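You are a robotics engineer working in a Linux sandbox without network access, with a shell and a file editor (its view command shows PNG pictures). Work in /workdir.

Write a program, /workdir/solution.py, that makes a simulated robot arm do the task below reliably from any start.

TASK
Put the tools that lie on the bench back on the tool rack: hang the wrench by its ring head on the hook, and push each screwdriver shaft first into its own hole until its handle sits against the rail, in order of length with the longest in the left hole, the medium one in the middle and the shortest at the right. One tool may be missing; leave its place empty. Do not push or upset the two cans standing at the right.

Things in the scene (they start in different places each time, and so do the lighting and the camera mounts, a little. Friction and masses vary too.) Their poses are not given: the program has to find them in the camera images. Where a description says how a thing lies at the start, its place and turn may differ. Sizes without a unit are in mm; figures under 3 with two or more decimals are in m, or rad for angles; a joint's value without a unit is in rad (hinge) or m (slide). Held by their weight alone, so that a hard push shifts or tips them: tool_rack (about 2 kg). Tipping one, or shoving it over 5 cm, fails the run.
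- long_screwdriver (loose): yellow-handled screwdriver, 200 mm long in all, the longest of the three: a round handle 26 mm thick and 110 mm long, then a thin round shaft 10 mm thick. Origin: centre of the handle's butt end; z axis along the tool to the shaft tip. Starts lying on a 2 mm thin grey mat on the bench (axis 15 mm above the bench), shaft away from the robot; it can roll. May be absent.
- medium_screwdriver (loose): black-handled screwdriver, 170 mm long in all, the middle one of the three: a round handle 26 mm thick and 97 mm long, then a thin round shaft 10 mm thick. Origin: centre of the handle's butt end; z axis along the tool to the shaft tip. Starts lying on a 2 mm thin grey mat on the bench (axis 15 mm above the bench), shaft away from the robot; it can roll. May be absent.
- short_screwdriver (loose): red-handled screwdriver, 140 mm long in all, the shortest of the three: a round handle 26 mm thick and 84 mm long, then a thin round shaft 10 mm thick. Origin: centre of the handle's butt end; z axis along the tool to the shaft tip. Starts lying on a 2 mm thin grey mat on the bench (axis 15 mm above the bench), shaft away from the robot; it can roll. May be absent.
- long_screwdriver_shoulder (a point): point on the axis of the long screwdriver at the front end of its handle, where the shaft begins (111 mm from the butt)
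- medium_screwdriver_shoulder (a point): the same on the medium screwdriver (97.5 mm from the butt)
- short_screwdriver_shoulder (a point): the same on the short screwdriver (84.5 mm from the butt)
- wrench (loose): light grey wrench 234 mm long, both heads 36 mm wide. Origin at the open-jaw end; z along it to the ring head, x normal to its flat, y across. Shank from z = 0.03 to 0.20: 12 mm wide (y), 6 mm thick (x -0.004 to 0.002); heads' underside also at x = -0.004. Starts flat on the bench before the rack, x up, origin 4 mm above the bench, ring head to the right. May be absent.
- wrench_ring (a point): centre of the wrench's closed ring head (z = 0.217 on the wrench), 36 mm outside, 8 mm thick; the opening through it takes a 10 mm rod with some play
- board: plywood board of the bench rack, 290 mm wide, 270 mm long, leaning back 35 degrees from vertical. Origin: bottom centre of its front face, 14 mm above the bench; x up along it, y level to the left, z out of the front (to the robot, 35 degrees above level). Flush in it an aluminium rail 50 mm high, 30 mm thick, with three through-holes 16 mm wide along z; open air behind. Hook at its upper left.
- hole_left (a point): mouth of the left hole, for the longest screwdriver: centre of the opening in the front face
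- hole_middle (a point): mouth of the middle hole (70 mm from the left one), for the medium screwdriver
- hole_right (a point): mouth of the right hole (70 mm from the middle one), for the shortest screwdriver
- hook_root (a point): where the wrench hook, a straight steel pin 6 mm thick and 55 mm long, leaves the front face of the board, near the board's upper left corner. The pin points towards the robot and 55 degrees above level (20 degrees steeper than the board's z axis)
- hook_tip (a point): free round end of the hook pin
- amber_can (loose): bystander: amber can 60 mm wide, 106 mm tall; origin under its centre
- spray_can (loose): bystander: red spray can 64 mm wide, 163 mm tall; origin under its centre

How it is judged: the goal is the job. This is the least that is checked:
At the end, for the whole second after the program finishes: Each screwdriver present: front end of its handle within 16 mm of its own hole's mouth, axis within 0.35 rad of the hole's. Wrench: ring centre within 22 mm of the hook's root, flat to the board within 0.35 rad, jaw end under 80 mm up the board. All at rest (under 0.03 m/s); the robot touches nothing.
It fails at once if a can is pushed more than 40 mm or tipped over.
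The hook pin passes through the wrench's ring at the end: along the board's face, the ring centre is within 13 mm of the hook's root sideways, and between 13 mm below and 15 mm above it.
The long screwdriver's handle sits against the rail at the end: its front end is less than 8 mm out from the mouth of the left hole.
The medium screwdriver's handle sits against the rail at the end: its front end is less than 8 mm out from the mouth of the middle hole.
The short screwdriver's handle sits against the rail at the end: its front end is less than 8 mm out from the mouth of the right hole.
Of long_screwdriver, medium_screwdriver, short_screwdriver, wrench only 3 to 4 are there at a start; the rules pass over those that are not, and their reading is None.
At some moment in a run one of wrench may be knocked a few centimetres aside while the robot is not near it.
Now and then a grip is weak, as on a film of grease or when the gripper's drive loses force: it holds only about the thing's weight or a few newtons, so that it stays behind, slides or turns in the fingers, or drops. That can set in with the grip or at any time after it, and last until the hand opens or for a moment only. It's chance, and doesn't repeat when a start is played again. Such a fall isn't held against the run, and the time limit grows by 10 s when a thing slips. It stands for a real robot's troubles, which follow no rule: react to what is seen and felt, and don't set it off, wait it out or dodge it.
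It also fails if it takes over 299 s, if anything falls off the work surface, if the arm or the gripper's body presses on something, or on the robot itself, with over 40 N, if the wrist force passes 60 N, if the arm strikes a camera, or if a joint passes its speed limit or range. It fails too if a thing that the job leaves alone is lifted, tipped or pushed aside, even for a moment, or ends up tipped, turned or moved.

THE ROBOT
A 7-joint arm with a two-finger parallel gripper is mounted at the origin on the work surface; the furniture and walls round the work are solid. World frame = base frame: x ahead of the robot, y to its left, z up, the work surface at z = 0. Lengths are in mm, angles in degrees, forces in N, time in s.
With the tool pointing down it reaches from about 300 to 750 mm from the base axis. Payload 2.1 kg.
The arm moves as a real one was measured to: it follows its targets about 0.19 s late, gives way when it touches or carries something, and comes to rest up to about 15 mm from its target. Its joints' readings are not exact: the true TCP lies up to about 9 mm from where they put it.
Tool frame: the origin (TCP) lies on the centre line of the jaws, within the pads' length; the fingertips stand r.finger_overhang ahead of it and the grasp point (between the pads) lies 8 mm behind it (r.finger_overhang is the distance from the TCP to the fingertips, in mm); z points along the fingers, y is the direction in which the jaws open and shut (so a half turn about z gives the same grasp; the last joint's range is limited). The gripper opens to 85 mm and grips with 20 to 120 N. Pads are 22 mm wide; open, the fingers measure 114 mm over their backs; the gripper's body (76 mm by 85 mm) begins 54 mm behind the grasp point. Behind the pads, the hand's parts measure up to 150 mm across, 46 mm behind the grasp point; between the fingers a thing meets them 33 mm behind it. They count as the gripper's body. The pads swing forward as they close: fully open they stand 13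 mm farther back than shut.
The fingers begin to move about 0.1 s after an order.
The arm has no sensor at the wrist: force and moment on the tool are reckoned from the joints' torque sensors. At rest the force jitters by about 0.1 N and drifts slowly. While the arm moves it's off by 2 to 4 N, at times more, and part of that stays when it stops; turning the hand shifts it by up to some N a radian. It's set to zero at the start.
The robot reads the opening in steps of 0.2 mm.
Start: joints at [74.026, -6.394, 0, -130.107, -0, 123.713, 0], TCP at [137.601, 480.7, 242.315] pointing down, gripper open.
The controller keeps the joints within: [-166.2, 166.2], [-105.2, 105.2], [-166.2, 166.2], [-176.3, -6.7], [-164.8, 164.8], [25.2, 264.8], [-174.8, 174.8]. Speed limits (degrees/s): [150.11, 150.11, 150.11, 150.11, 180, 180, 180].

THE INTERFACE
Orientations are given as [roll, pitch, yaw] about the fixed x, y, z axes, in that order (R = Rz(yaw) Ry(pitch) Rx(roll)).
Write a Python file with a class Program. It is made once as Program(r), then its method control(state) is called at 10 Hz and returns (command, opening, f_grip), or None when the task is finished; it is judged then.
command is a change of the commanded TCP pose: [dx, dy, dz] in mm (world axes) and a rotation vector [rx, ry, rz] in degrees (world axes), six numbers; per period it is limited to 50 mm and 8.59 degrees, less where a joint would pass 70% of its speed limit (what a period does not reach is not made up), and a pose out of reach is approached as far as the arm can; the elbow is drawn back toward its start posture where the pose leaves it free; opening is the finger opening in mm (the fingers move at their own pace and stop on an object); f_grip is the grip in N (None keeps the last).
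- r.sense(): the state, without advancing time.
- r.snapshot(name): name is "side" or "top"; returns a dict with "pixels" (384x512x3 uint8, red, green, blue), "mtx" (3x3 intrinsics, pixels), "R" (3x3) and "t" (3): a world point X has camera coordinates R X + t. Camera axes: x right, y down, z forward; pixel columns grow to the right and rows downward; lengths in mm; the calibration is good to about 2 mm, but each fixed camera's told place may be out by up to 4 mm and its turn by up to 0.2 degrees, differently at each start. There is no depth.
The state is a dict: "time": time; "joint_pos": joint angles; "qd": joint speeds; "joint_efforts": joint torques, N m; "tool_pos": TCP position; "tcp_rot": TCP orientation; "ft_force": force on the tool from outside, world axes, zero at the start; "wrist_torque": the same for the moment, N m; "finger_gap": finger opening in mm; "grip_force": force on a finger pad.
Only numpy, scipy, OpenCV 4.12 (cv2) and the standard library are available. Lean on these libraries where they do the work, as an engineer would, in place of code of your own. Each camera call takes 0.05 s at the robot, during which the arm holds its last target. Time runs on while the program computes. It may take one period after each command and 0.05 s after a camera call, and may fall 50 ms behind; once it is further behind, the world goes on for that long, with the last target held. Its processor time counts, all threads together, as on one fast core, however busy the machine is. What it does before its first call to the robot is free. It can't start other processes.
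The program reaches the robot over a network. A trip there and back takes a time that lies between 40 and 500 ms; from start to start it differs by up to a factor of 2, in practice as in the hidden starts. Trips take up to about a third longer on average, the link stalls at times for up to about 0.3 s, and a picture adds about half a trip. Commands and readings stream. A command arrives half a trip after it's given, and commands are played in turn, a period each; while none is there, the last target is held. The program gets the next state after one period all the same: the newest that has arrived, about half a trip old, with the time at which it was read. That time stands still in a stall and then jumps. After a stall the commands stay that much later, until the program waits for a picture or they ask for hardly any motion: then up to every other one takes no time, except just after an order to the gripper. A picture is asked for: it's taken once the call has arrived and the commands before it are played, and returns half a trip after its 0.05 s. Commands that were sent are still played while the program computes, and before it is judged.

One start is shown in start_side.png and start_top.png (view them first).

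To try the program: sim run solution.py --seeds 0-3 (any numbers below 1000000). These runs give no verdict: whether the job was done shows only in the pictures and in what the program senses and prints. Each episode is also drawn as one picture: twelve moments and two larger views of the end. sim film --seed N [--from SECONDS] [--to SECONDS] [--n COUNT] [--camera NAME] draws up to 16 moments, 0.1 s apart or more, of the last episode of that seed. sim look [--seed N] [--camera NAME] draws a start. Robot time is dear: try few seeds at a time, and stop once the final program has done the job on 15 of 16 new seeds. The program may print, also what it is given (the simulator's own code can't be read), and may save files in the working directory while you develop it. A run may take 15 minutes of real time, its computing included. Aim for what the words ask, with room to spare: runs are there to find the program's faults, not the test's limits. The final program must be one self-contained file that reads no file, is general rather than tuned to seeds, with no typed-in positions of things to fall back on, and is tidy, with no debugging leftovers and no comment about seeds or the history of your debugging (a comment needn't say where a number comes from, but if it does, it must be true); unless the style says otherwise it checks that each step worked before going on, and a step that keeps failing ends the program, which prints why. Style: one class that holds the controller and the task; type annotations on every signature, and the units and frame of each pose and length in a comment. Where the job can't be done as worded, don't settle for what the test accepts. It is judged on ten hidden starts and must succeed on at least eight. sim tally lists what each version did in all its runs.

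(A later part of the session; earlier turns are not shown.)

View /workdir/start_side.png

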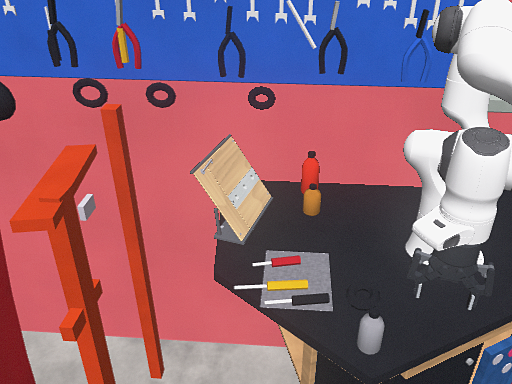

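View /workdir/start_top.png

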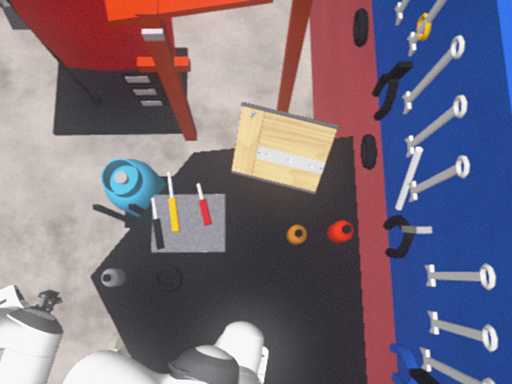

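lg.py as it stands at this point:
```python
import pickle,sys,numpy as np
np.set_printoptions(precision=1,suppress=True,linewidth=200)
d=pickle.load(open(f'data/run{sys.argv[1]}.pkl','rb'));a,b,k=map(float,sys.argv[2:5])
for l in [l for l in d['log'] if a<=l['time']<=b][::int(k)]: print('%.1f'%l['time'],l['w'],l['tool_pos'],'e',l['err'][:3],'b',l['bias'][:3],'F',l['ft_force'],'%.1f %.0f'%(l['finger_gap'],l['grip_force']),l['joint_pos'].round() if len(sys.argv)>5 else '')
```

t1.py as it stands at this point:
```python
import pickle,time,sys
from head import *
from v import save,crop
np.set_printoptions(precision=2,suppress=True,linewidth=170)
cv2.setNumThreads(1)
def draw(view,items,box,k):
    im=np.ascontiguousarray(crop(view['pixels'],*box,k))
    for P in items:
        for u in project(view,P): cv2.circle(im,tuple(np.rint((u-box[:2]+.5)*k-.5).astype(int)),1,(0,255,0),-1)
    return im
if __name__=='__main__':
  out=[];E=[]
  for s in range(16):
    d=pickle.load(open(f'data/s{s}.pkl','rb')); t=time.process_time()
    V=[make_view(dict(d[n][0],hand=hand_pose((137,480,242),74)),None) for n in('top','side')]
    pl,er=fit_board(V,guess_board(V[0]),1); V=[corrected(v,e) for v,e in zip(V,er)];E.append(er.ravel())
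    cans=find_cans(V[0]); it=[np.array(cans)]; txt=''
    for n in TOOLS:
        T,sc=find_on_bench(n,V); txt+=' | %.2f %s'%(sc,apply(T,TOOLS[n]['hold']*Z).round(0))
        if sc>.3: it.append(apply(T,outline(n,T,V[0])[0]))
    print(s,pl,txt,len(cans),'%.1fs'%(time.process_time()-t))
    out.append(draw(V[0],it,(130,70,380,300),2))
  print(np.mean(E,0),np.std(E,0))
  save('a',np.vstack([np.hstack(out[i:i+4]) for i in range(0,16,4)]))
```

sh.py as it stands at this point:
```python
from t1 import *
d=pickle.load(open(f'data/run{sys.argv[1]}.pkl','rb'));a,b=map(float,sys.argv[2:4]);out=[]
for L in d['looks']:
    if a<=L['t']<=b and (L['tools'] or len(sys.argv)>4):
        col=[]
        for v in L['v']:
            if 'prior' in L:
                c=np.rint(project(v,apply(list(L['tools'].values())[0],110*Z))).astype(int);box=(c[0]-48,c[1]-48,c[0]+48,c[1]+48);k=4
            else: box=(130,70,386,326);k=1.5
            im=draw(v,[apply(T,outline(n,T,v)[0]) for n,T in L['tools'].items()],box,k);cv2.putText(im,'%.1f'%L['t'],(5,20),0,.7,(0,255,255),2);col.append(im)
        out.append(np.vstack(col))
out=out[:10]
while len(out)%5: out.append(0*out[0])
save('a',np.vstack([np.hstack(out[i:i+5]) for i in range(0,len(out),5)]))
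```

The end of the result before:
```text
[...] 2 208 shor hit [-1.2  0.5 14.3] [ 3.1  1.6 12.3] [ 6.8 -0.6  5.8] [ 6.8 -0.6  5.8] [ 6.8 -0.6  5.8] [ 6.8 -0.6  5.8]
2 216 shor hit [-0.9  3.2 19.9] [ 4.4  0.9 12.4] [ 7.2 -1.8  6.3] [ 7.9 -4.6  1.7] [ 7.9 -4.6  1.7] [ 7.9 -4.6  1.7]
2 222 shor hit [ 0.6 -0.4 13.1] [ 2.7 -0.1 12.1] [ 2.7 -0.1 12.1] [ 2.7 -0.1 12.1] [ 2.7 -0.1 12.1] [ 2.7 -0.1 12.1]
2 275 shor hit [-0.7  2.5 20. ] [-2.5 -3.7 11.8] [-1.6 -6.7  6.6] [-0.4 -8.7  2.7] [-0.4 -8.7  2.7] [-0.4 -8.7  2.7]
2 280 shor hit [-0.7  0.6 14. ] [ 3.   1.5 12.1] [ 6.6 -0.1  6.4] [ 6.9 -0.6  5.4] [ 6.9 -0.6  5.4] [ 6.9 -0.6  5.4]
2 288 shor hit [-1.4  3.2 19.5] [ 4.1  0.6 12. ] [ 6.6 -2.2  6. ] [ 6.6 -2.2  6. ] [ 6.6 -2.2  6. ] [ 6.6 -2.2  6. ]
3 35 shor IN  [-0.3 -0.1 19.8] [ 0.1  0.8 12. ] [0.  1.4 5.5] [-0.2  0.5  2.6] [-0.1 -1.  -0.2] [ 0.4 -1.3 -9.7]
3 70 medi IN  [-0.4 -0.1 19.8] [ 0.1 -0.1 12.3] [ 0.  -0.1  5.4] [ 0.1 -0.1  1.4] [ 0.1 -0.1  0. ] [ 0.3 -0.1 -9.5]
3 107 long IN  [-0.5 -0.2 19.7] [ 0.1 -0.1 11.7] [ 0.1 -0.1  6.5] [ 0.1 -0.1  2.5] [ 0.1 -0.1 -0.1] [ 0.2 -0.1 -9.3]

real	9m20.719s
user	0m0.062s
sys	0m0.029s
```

```bash
cd /workdir; python3 lg.py 0 61 71 3 j; sim film --seed 0 --from 69 --to 70 --n 1 --camera top; python3 sh.py 2 17 64
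```

View /workdir/pics/film_25_0.png

View /workdir/pics/a.png

```text
61.0 insert/move [ 491.4 -129.1  176.9] e [-3.   4.3  3. ] b [0. 0. 0.] F [ 2.6 -1.9 -3.2] 23.8 69 [ -13.   17.   -4. -108.    5.  102.  -18.]
61.3 insert/move [ 488.6 -179.   202.5] e [ 0.5  0.9 -2.5] b [0. 0. 0.] F [ 3.2 -3.2 -2.3] 23.8 69 [ -15.   19.   -6. -102.    3.   96.  -10.]
61.6 insert/move [ 489.5 -215.7  214.9] e [-0.1 -2.5  0.7] b [0. 0. 0.] F [ 3.8 -4.6 -3.4] 23.8 69 [-17.  22.  -8. -95.   3.  91.  -5.]
61.9 insert/move [ 491.3 -221.4  218. ] e [ -1.3 -13.1   4.5] b [0. 0. 0.] F [ 1.9  0.9 -3.2] 23.8 69 [-18.  24.  -8. -91.   3.  88.  -2.]
62.2 insert/move [ 488.7 -221.6  213.9] e [ -2.3 -10.5   0.9] b [0. 0. 0.] F [ 1.9 -2.4 -1.6] 23.8 69 [-18.  24.  -7. -92.   2.  88.  -2.]
62.5 insert/thread/line_up/move [ 476. -221.  187.] e [-2.8 -4.2  1.9] b [0. 0. 0.] F [ 1.7 -2.1 -0.7] 23.8 69 [-19.  24.  -7. -96.   2.  91.  -2.]
62.8 insert/thread/line_up/move [ 469.  -219.6  171. ] e [-2.  -2.5  5.7] b [0. 0. 0.] F [ 2.4 -4.7 -3.6] 23.8 69 [-20.  24.  -6. -98.   2.  93.  -2.]
63.1 insert/thread/line_up/measure_held/come_to_rest [ 471.4 -219.9  169.4] e [ 2.4 -5.8  1.1] b [0. 0. 0.] F [ 2.4 -4.1 -0.9] 23.8 69 [-20.  25.  -6. -98.   2.  94.  -2.]
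63.4 insert/thread/line_up/measure_held/come_to_rest [ 474.  -220.8  165.2] e [ 5.1 -7.4  1.3] b [0. 0. 0.] F [ 2.1 -4.5 -2.5] 23.8 69 [-21.  25.  -5. -98.   2.  94.  -2.]
64.0 insert/thread/line_up/move [ 474.6 -221.3  164.6] e [ 4.6 -7.2  2.1] b [0. 0. 0.] F [ 2.1 -5.1 -2.8] 23.8 69 [-21.  25.  -4. -98.   1.  94.  -2.]
64.3 insert/thread/line_up/settle [ 474.6 -221.4  164.6] e [ 1.1 -5.5  4.8] b [ 0.7 -1.8  1.6] F [ 1.6 -5.2 -2.2] 23.8 69 [-21.  25.  -4. -98.   1.  94.  -2.]
64.6 insert/thread/line_up/settle [ 474.9 -221.7  164.8] e [ 0.9 -5.3  4.4] b [ 1.7 -4.5  4. ] F [ 1.7 -4.3 -3. ] 23.8 69 [-22.  25.  -4. -98.   1.  94.  -1.]
64.9 insert/thread/line_up/settle [ 476.1 -221.9  165.3] e [ 0.1 -5.3  3.3] b [ 1.9 -6.6  5.5] F [ 1.3 -2.5 -4.5] 23.8 69 [-22.  25.  -3. -97.   1.  94.  -1.]
65.2 insert/thread/line_up/settle [ 476.8 -222.4  165.4] e [-0.2 -5.1  2.8] b [ 1.7 -9.2  7.2] F [ 1.2 -2.  -5.6] 23.8 69 [-22.  26.  -3. -97.   1.  94.  -1.]
65.6 insert/thread/line_up/settle [ 477.  -222.7  165.4] e [-0.2 -4.9  2.6] b [  1.5 -11.7   8.8] F [ 1.1 -0.4 -6.1] 23.8 69 [-22.  26.  -3. -97.   1.  94.  -1.]
65.8 insert/thread/line_up/settle [ 477.1 -222.9  165.4] e [-0.3 -4.8  2.5] b [  1.3 -14.2  10.4] F [ 1.  -0.1 -6.1] 23.8 69 [-22.  26.  -3. -97.   1.  94.  -1.]
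66.2 insert/thread/line_up/settle [ 477.1 -223.1  165.5] e [-0.3 -4.6  2.4] b [  1.  -16.6  12. ] F [ 1.3  0.9 -7.1] 23.8 69 [-22.  26.  -3. -97.   1.  94.  -1.]
66.5 insert/thread/line_up/settle [ 477.2 -223.3  165.5] e [-0.3 -4.5  2.3] b [  0.7 -19.   13.5] F [ 1.1  2.1 -7.3] 23.8 69 [-23.  26.  -3. -97.   0.  94.  -1.]
66.8 insert/thread/line_up/settle [ 477.3 -223.5  165.5] e [-0.3 -4.4  2.2] b [  0.4 -21.3  15. ] F [ 1.   3.1 -8.1] 23.8 69 [-23.  26.  -2. -97.   0.  94.  -1.]
67.0 insert/thread/line_up/settle [ 477.5 -223.6  165.5] e [-0.3 -4.3  2.1] b [  0.1 -23.6  16.4] F [ 1.   4.3 -8.9] 23.8 69 [-23.  26.  -2. -97.   0.  94.  -1.]
67.3 insert/thread/line_up/settle [ 477.5 -223.7  165.6] e [-0.3 -4.2  2.1] b [ -0.2 -25.9  17.8] F [ 0.8  5.3 -9.1] 23.8 69 [-23.  26.  -2. -97.   0.  94.  -1.]
67.7 insert/thread/line_up/settle [ 477.1 -223.7  165.9] e [-0.2 -4.2  2.2] b [ -0.5 -27.9  19.1] F [  0.9   6.3 -10. ] 23.8 69 [-23.  26.  -2. -97.   0.  94.  -1.]
68.0 insert/thread/line_up/settle [ 476.8 -223.6  166.2] e [-0.2 -4.1  2.3] b [ -0.6 -30.1  20.5] F [ 1.1  7.2 -9.8] 23.8 69 [-23.  26.  -2. -97.   0.  94.  -1.]
68.2 insert/thread/push [ 476.5 -223.6  166.5] e [-0.  -4.1  2.4] b [ -0.7 -32.3  22.1] F [  0.7   8.1 -10.7] 23.8 69 [-23.  26.  -2. -97.   0.  94.  -1.]
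68.5 insert/thread/push [ 476.1 -223.5  166.9] e [ 0.1 -4.   2.5] b [ -0.7 -34.5  23.6] F [  0.6   8.9 -11.8] 23.8 69 [-23.  26.  -2. -97.   0.  93.  -1.]
68.8 insert/thread/push [ 478.  -224.3  166.4] e [-0.4 -3.9  1.9] b [ -0.7 -36.1  24.5] F [  0.   11.2 -11.9] 23.8 69 [-23.  26.  -2. -96.   0.  93.  -1.]
69.2 insert/thread/push [ 481.7 -226.1  165. ] e [-1.1 -3.5  0.7] b [ -1.  -37.5  24.9] F [  0.4  11.7 -12.1] 23.8 69 [-23.  27.  -2. -95.  -0.  93.  -1.]
69.5 insert/thread/push [ 487.2 -232.4  162.1] e [-0.8  0.5 -1.3] b [ -1.4 -37.9  24.7] F [  9.1   6.  -14.7] 23.8 69 [-24.  28.  -2. -94.  -0.  93.  -1.]
69.8 insert/thread/push [ 494.5 -239.1  159.7] e [-1.6  4.5 -4.8] b [ -1.9 -36.5  23.2] F [  7.4   6.5 -13.1] 23.8 69 [-24.  30.  -2. -92.  -1.  93.  -1.]
70.1 insert/thread/push [ 496.5 -240.7  159.3] e [-2.1  5.4 -5.9] b [ -2.7 -34.5  21. ] F [  7.    6.7 -11.7] 23.8 69 [-24.  30.  -2. -91.  -1.  93.  -1.]
70.3 insert/thread/push [ 498.4 -242.5  158.6] e [-2.2  6.5 -6.8] b [ -3.5 -32.1  18.5] F [ 6.6  5.2 -9.6] 23.8 69 [-24.  30.  -2. -91.  -1.  93.  -1.]
70.7 insert/thread/move [ 500.  -244.3  157.7] e [-1.3  7.3 -7.9] b [ -2.  -29.   14.8] F [ 7.   4.5 -7.3] 23.8 69 [-24.  31.  -2. -90.  -1.  93.  -1.]
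71.0 insert/thread/move [ 500.3 -244.7  157.3] e [-4.3  9.  -5.6] b [ -1.4 -21.3  10.9] F [ 6.   3.8 -5.3] 23.8 69 [-24.  31.  -2. -90.  -1.  93.  -1.]
picture: /workdir/pics/part_0_0.png
Traceback (most recent call last):
  File "/workdir/sh.py", line 10, in <module>
    im=draw(v,[apply(T,outline(n,T,v)[0]) for n,T in L['tools'].items()],box,k);cv2.putText(im,'%.1f'%L['t'],(5,20),0,.7,(0,255,255),2);col.append(im)
                       ~~~~~~~^^^^^^^
  File "/workdir/head.py", line 380, in outline
    if view["board"] is not None:
       ~~~~^^^^^^^^^
KeyError: 'board'
```

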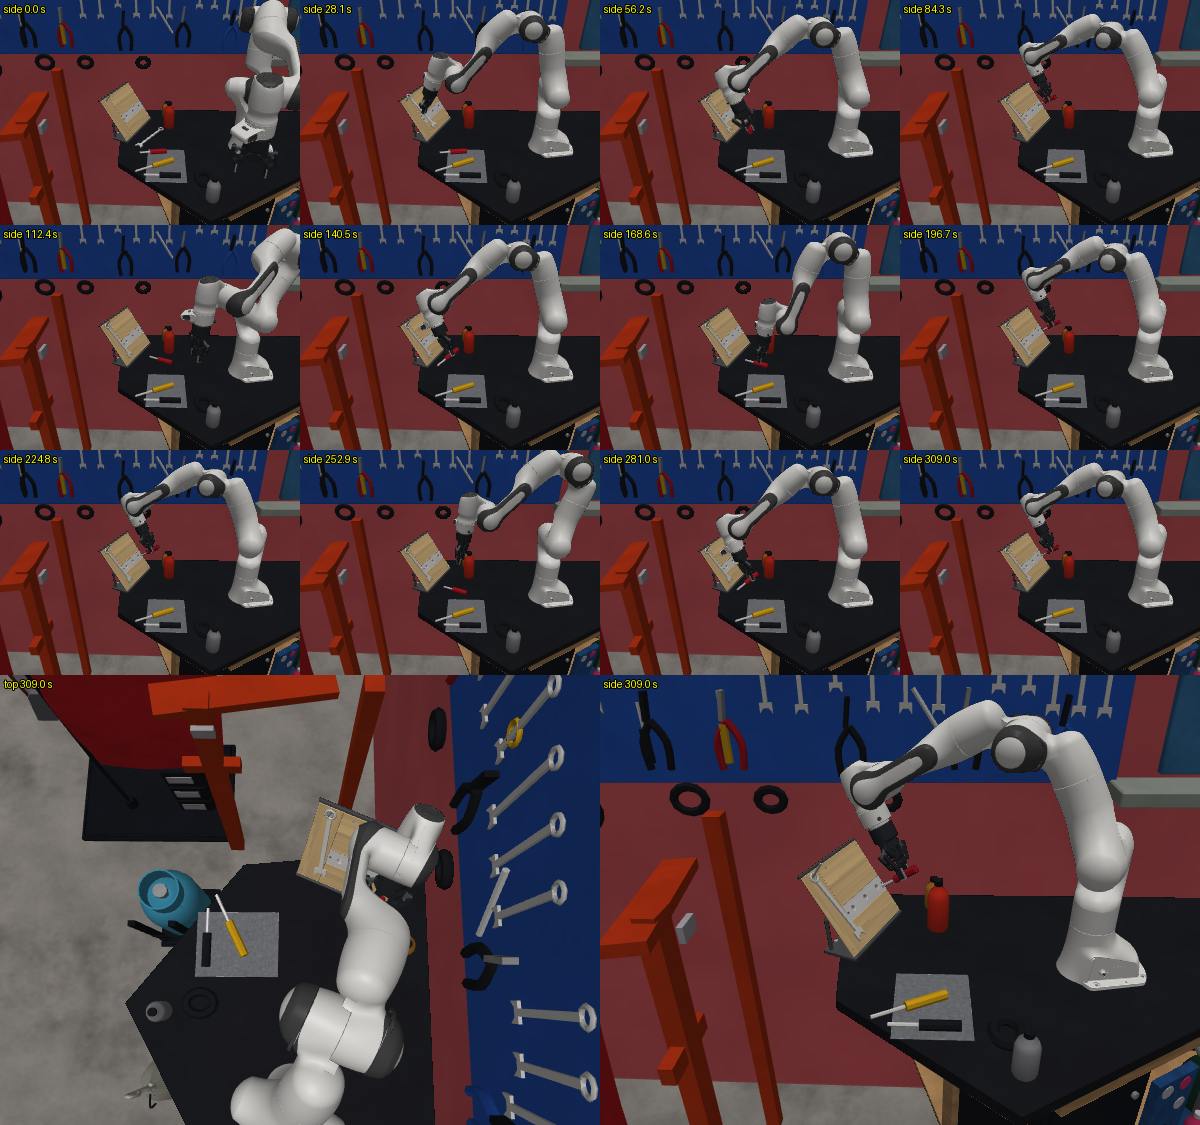

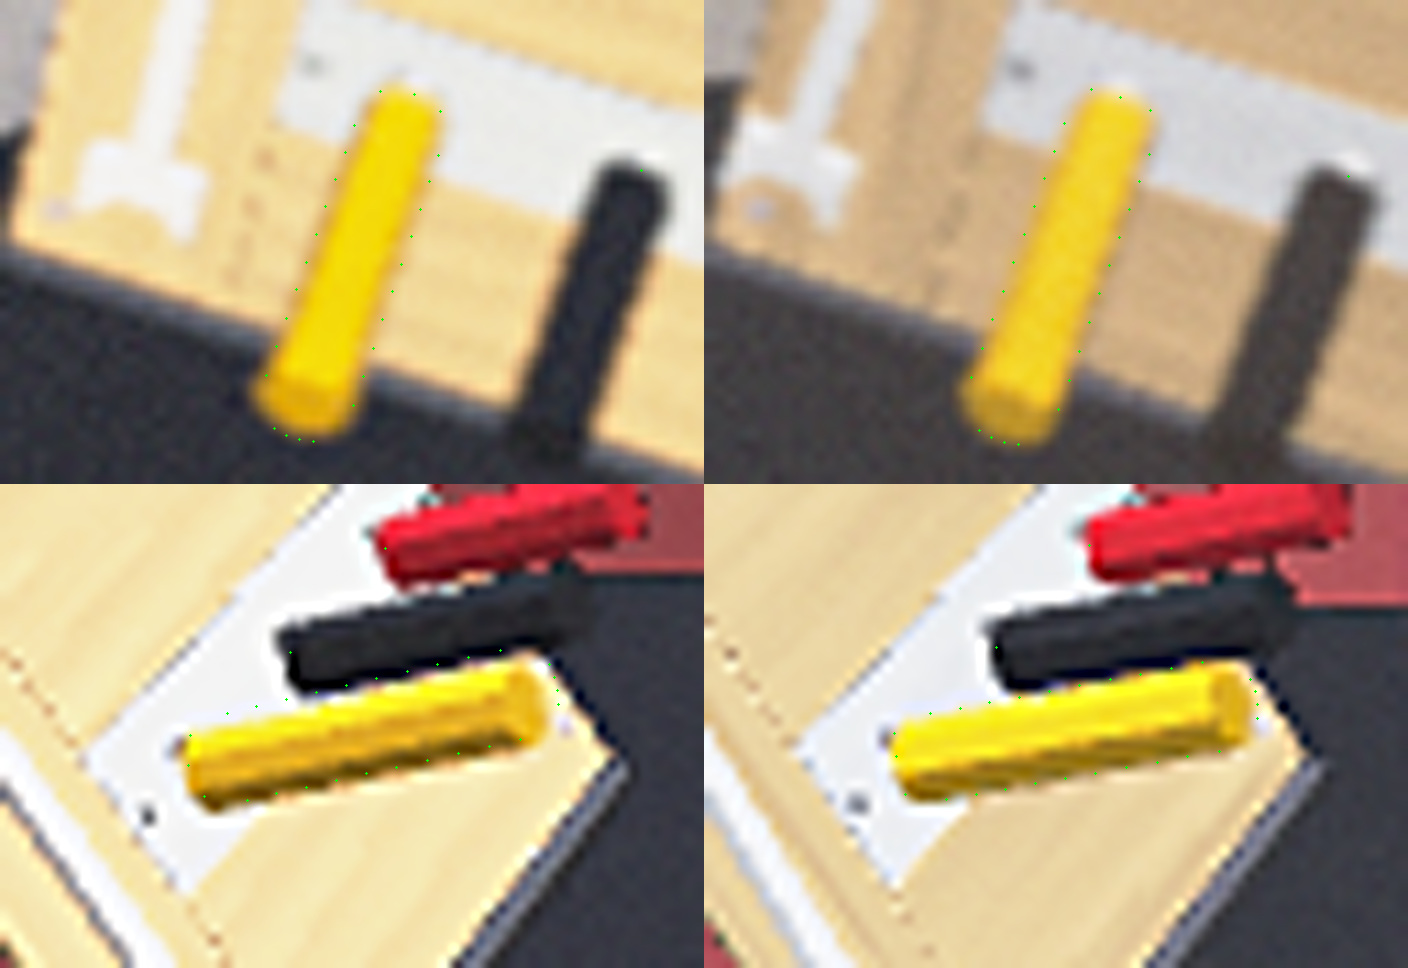

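```bash
cd /workdir; sed -i "s/        for v in L\['v'\]:/        for v in [dict(v,board=L['board']) for v in L['v']]:/" sh.py; python3 sh.py 2 47 103; cat > an8.py <<'E'
from t1 import *
d=pickle.load(open('data/s0.pkl','rb'));T,S=d['top'][0],d['side'][0]
hs=cv2.cvtColor(S['pixels'],cv2.COLOR_RGB2HSV);ht=cv2.cvtColor(T['pixels'],cv2.COLOR_RGB2HSV)
for r in(170,230,300,370):
    red=np.where((ht[r,330:,0]>165)&(ht[r,330:,1]>90)&(ht[r,330:,1]<170))[0]+330;red=red[red>372]
    a=unproject(T,np.array([[red[0],r]]),0)[0];b=unproject(T,np.array([[red[-1],r]]),0)[0];e=eye(T);print(a,e+(b-e)*(a[1]+12-e[1])/(b[1]-e[1]))
E
python3 an8.py
```

View /workdir/pics/a.png

```text
[ 593.01 -475.53    0.  ] [ 568.64 -463.53  107.99]
[ 391.44 -435.34    0.  ] [ 371.69 -423.34  226.37]
[ 168.94 -421.21    0.  ] [ 187.07 -409.21  277.3 ]
[ -41.14 -410.96    0.  ] [  23.39 -398.96  308.11]
```

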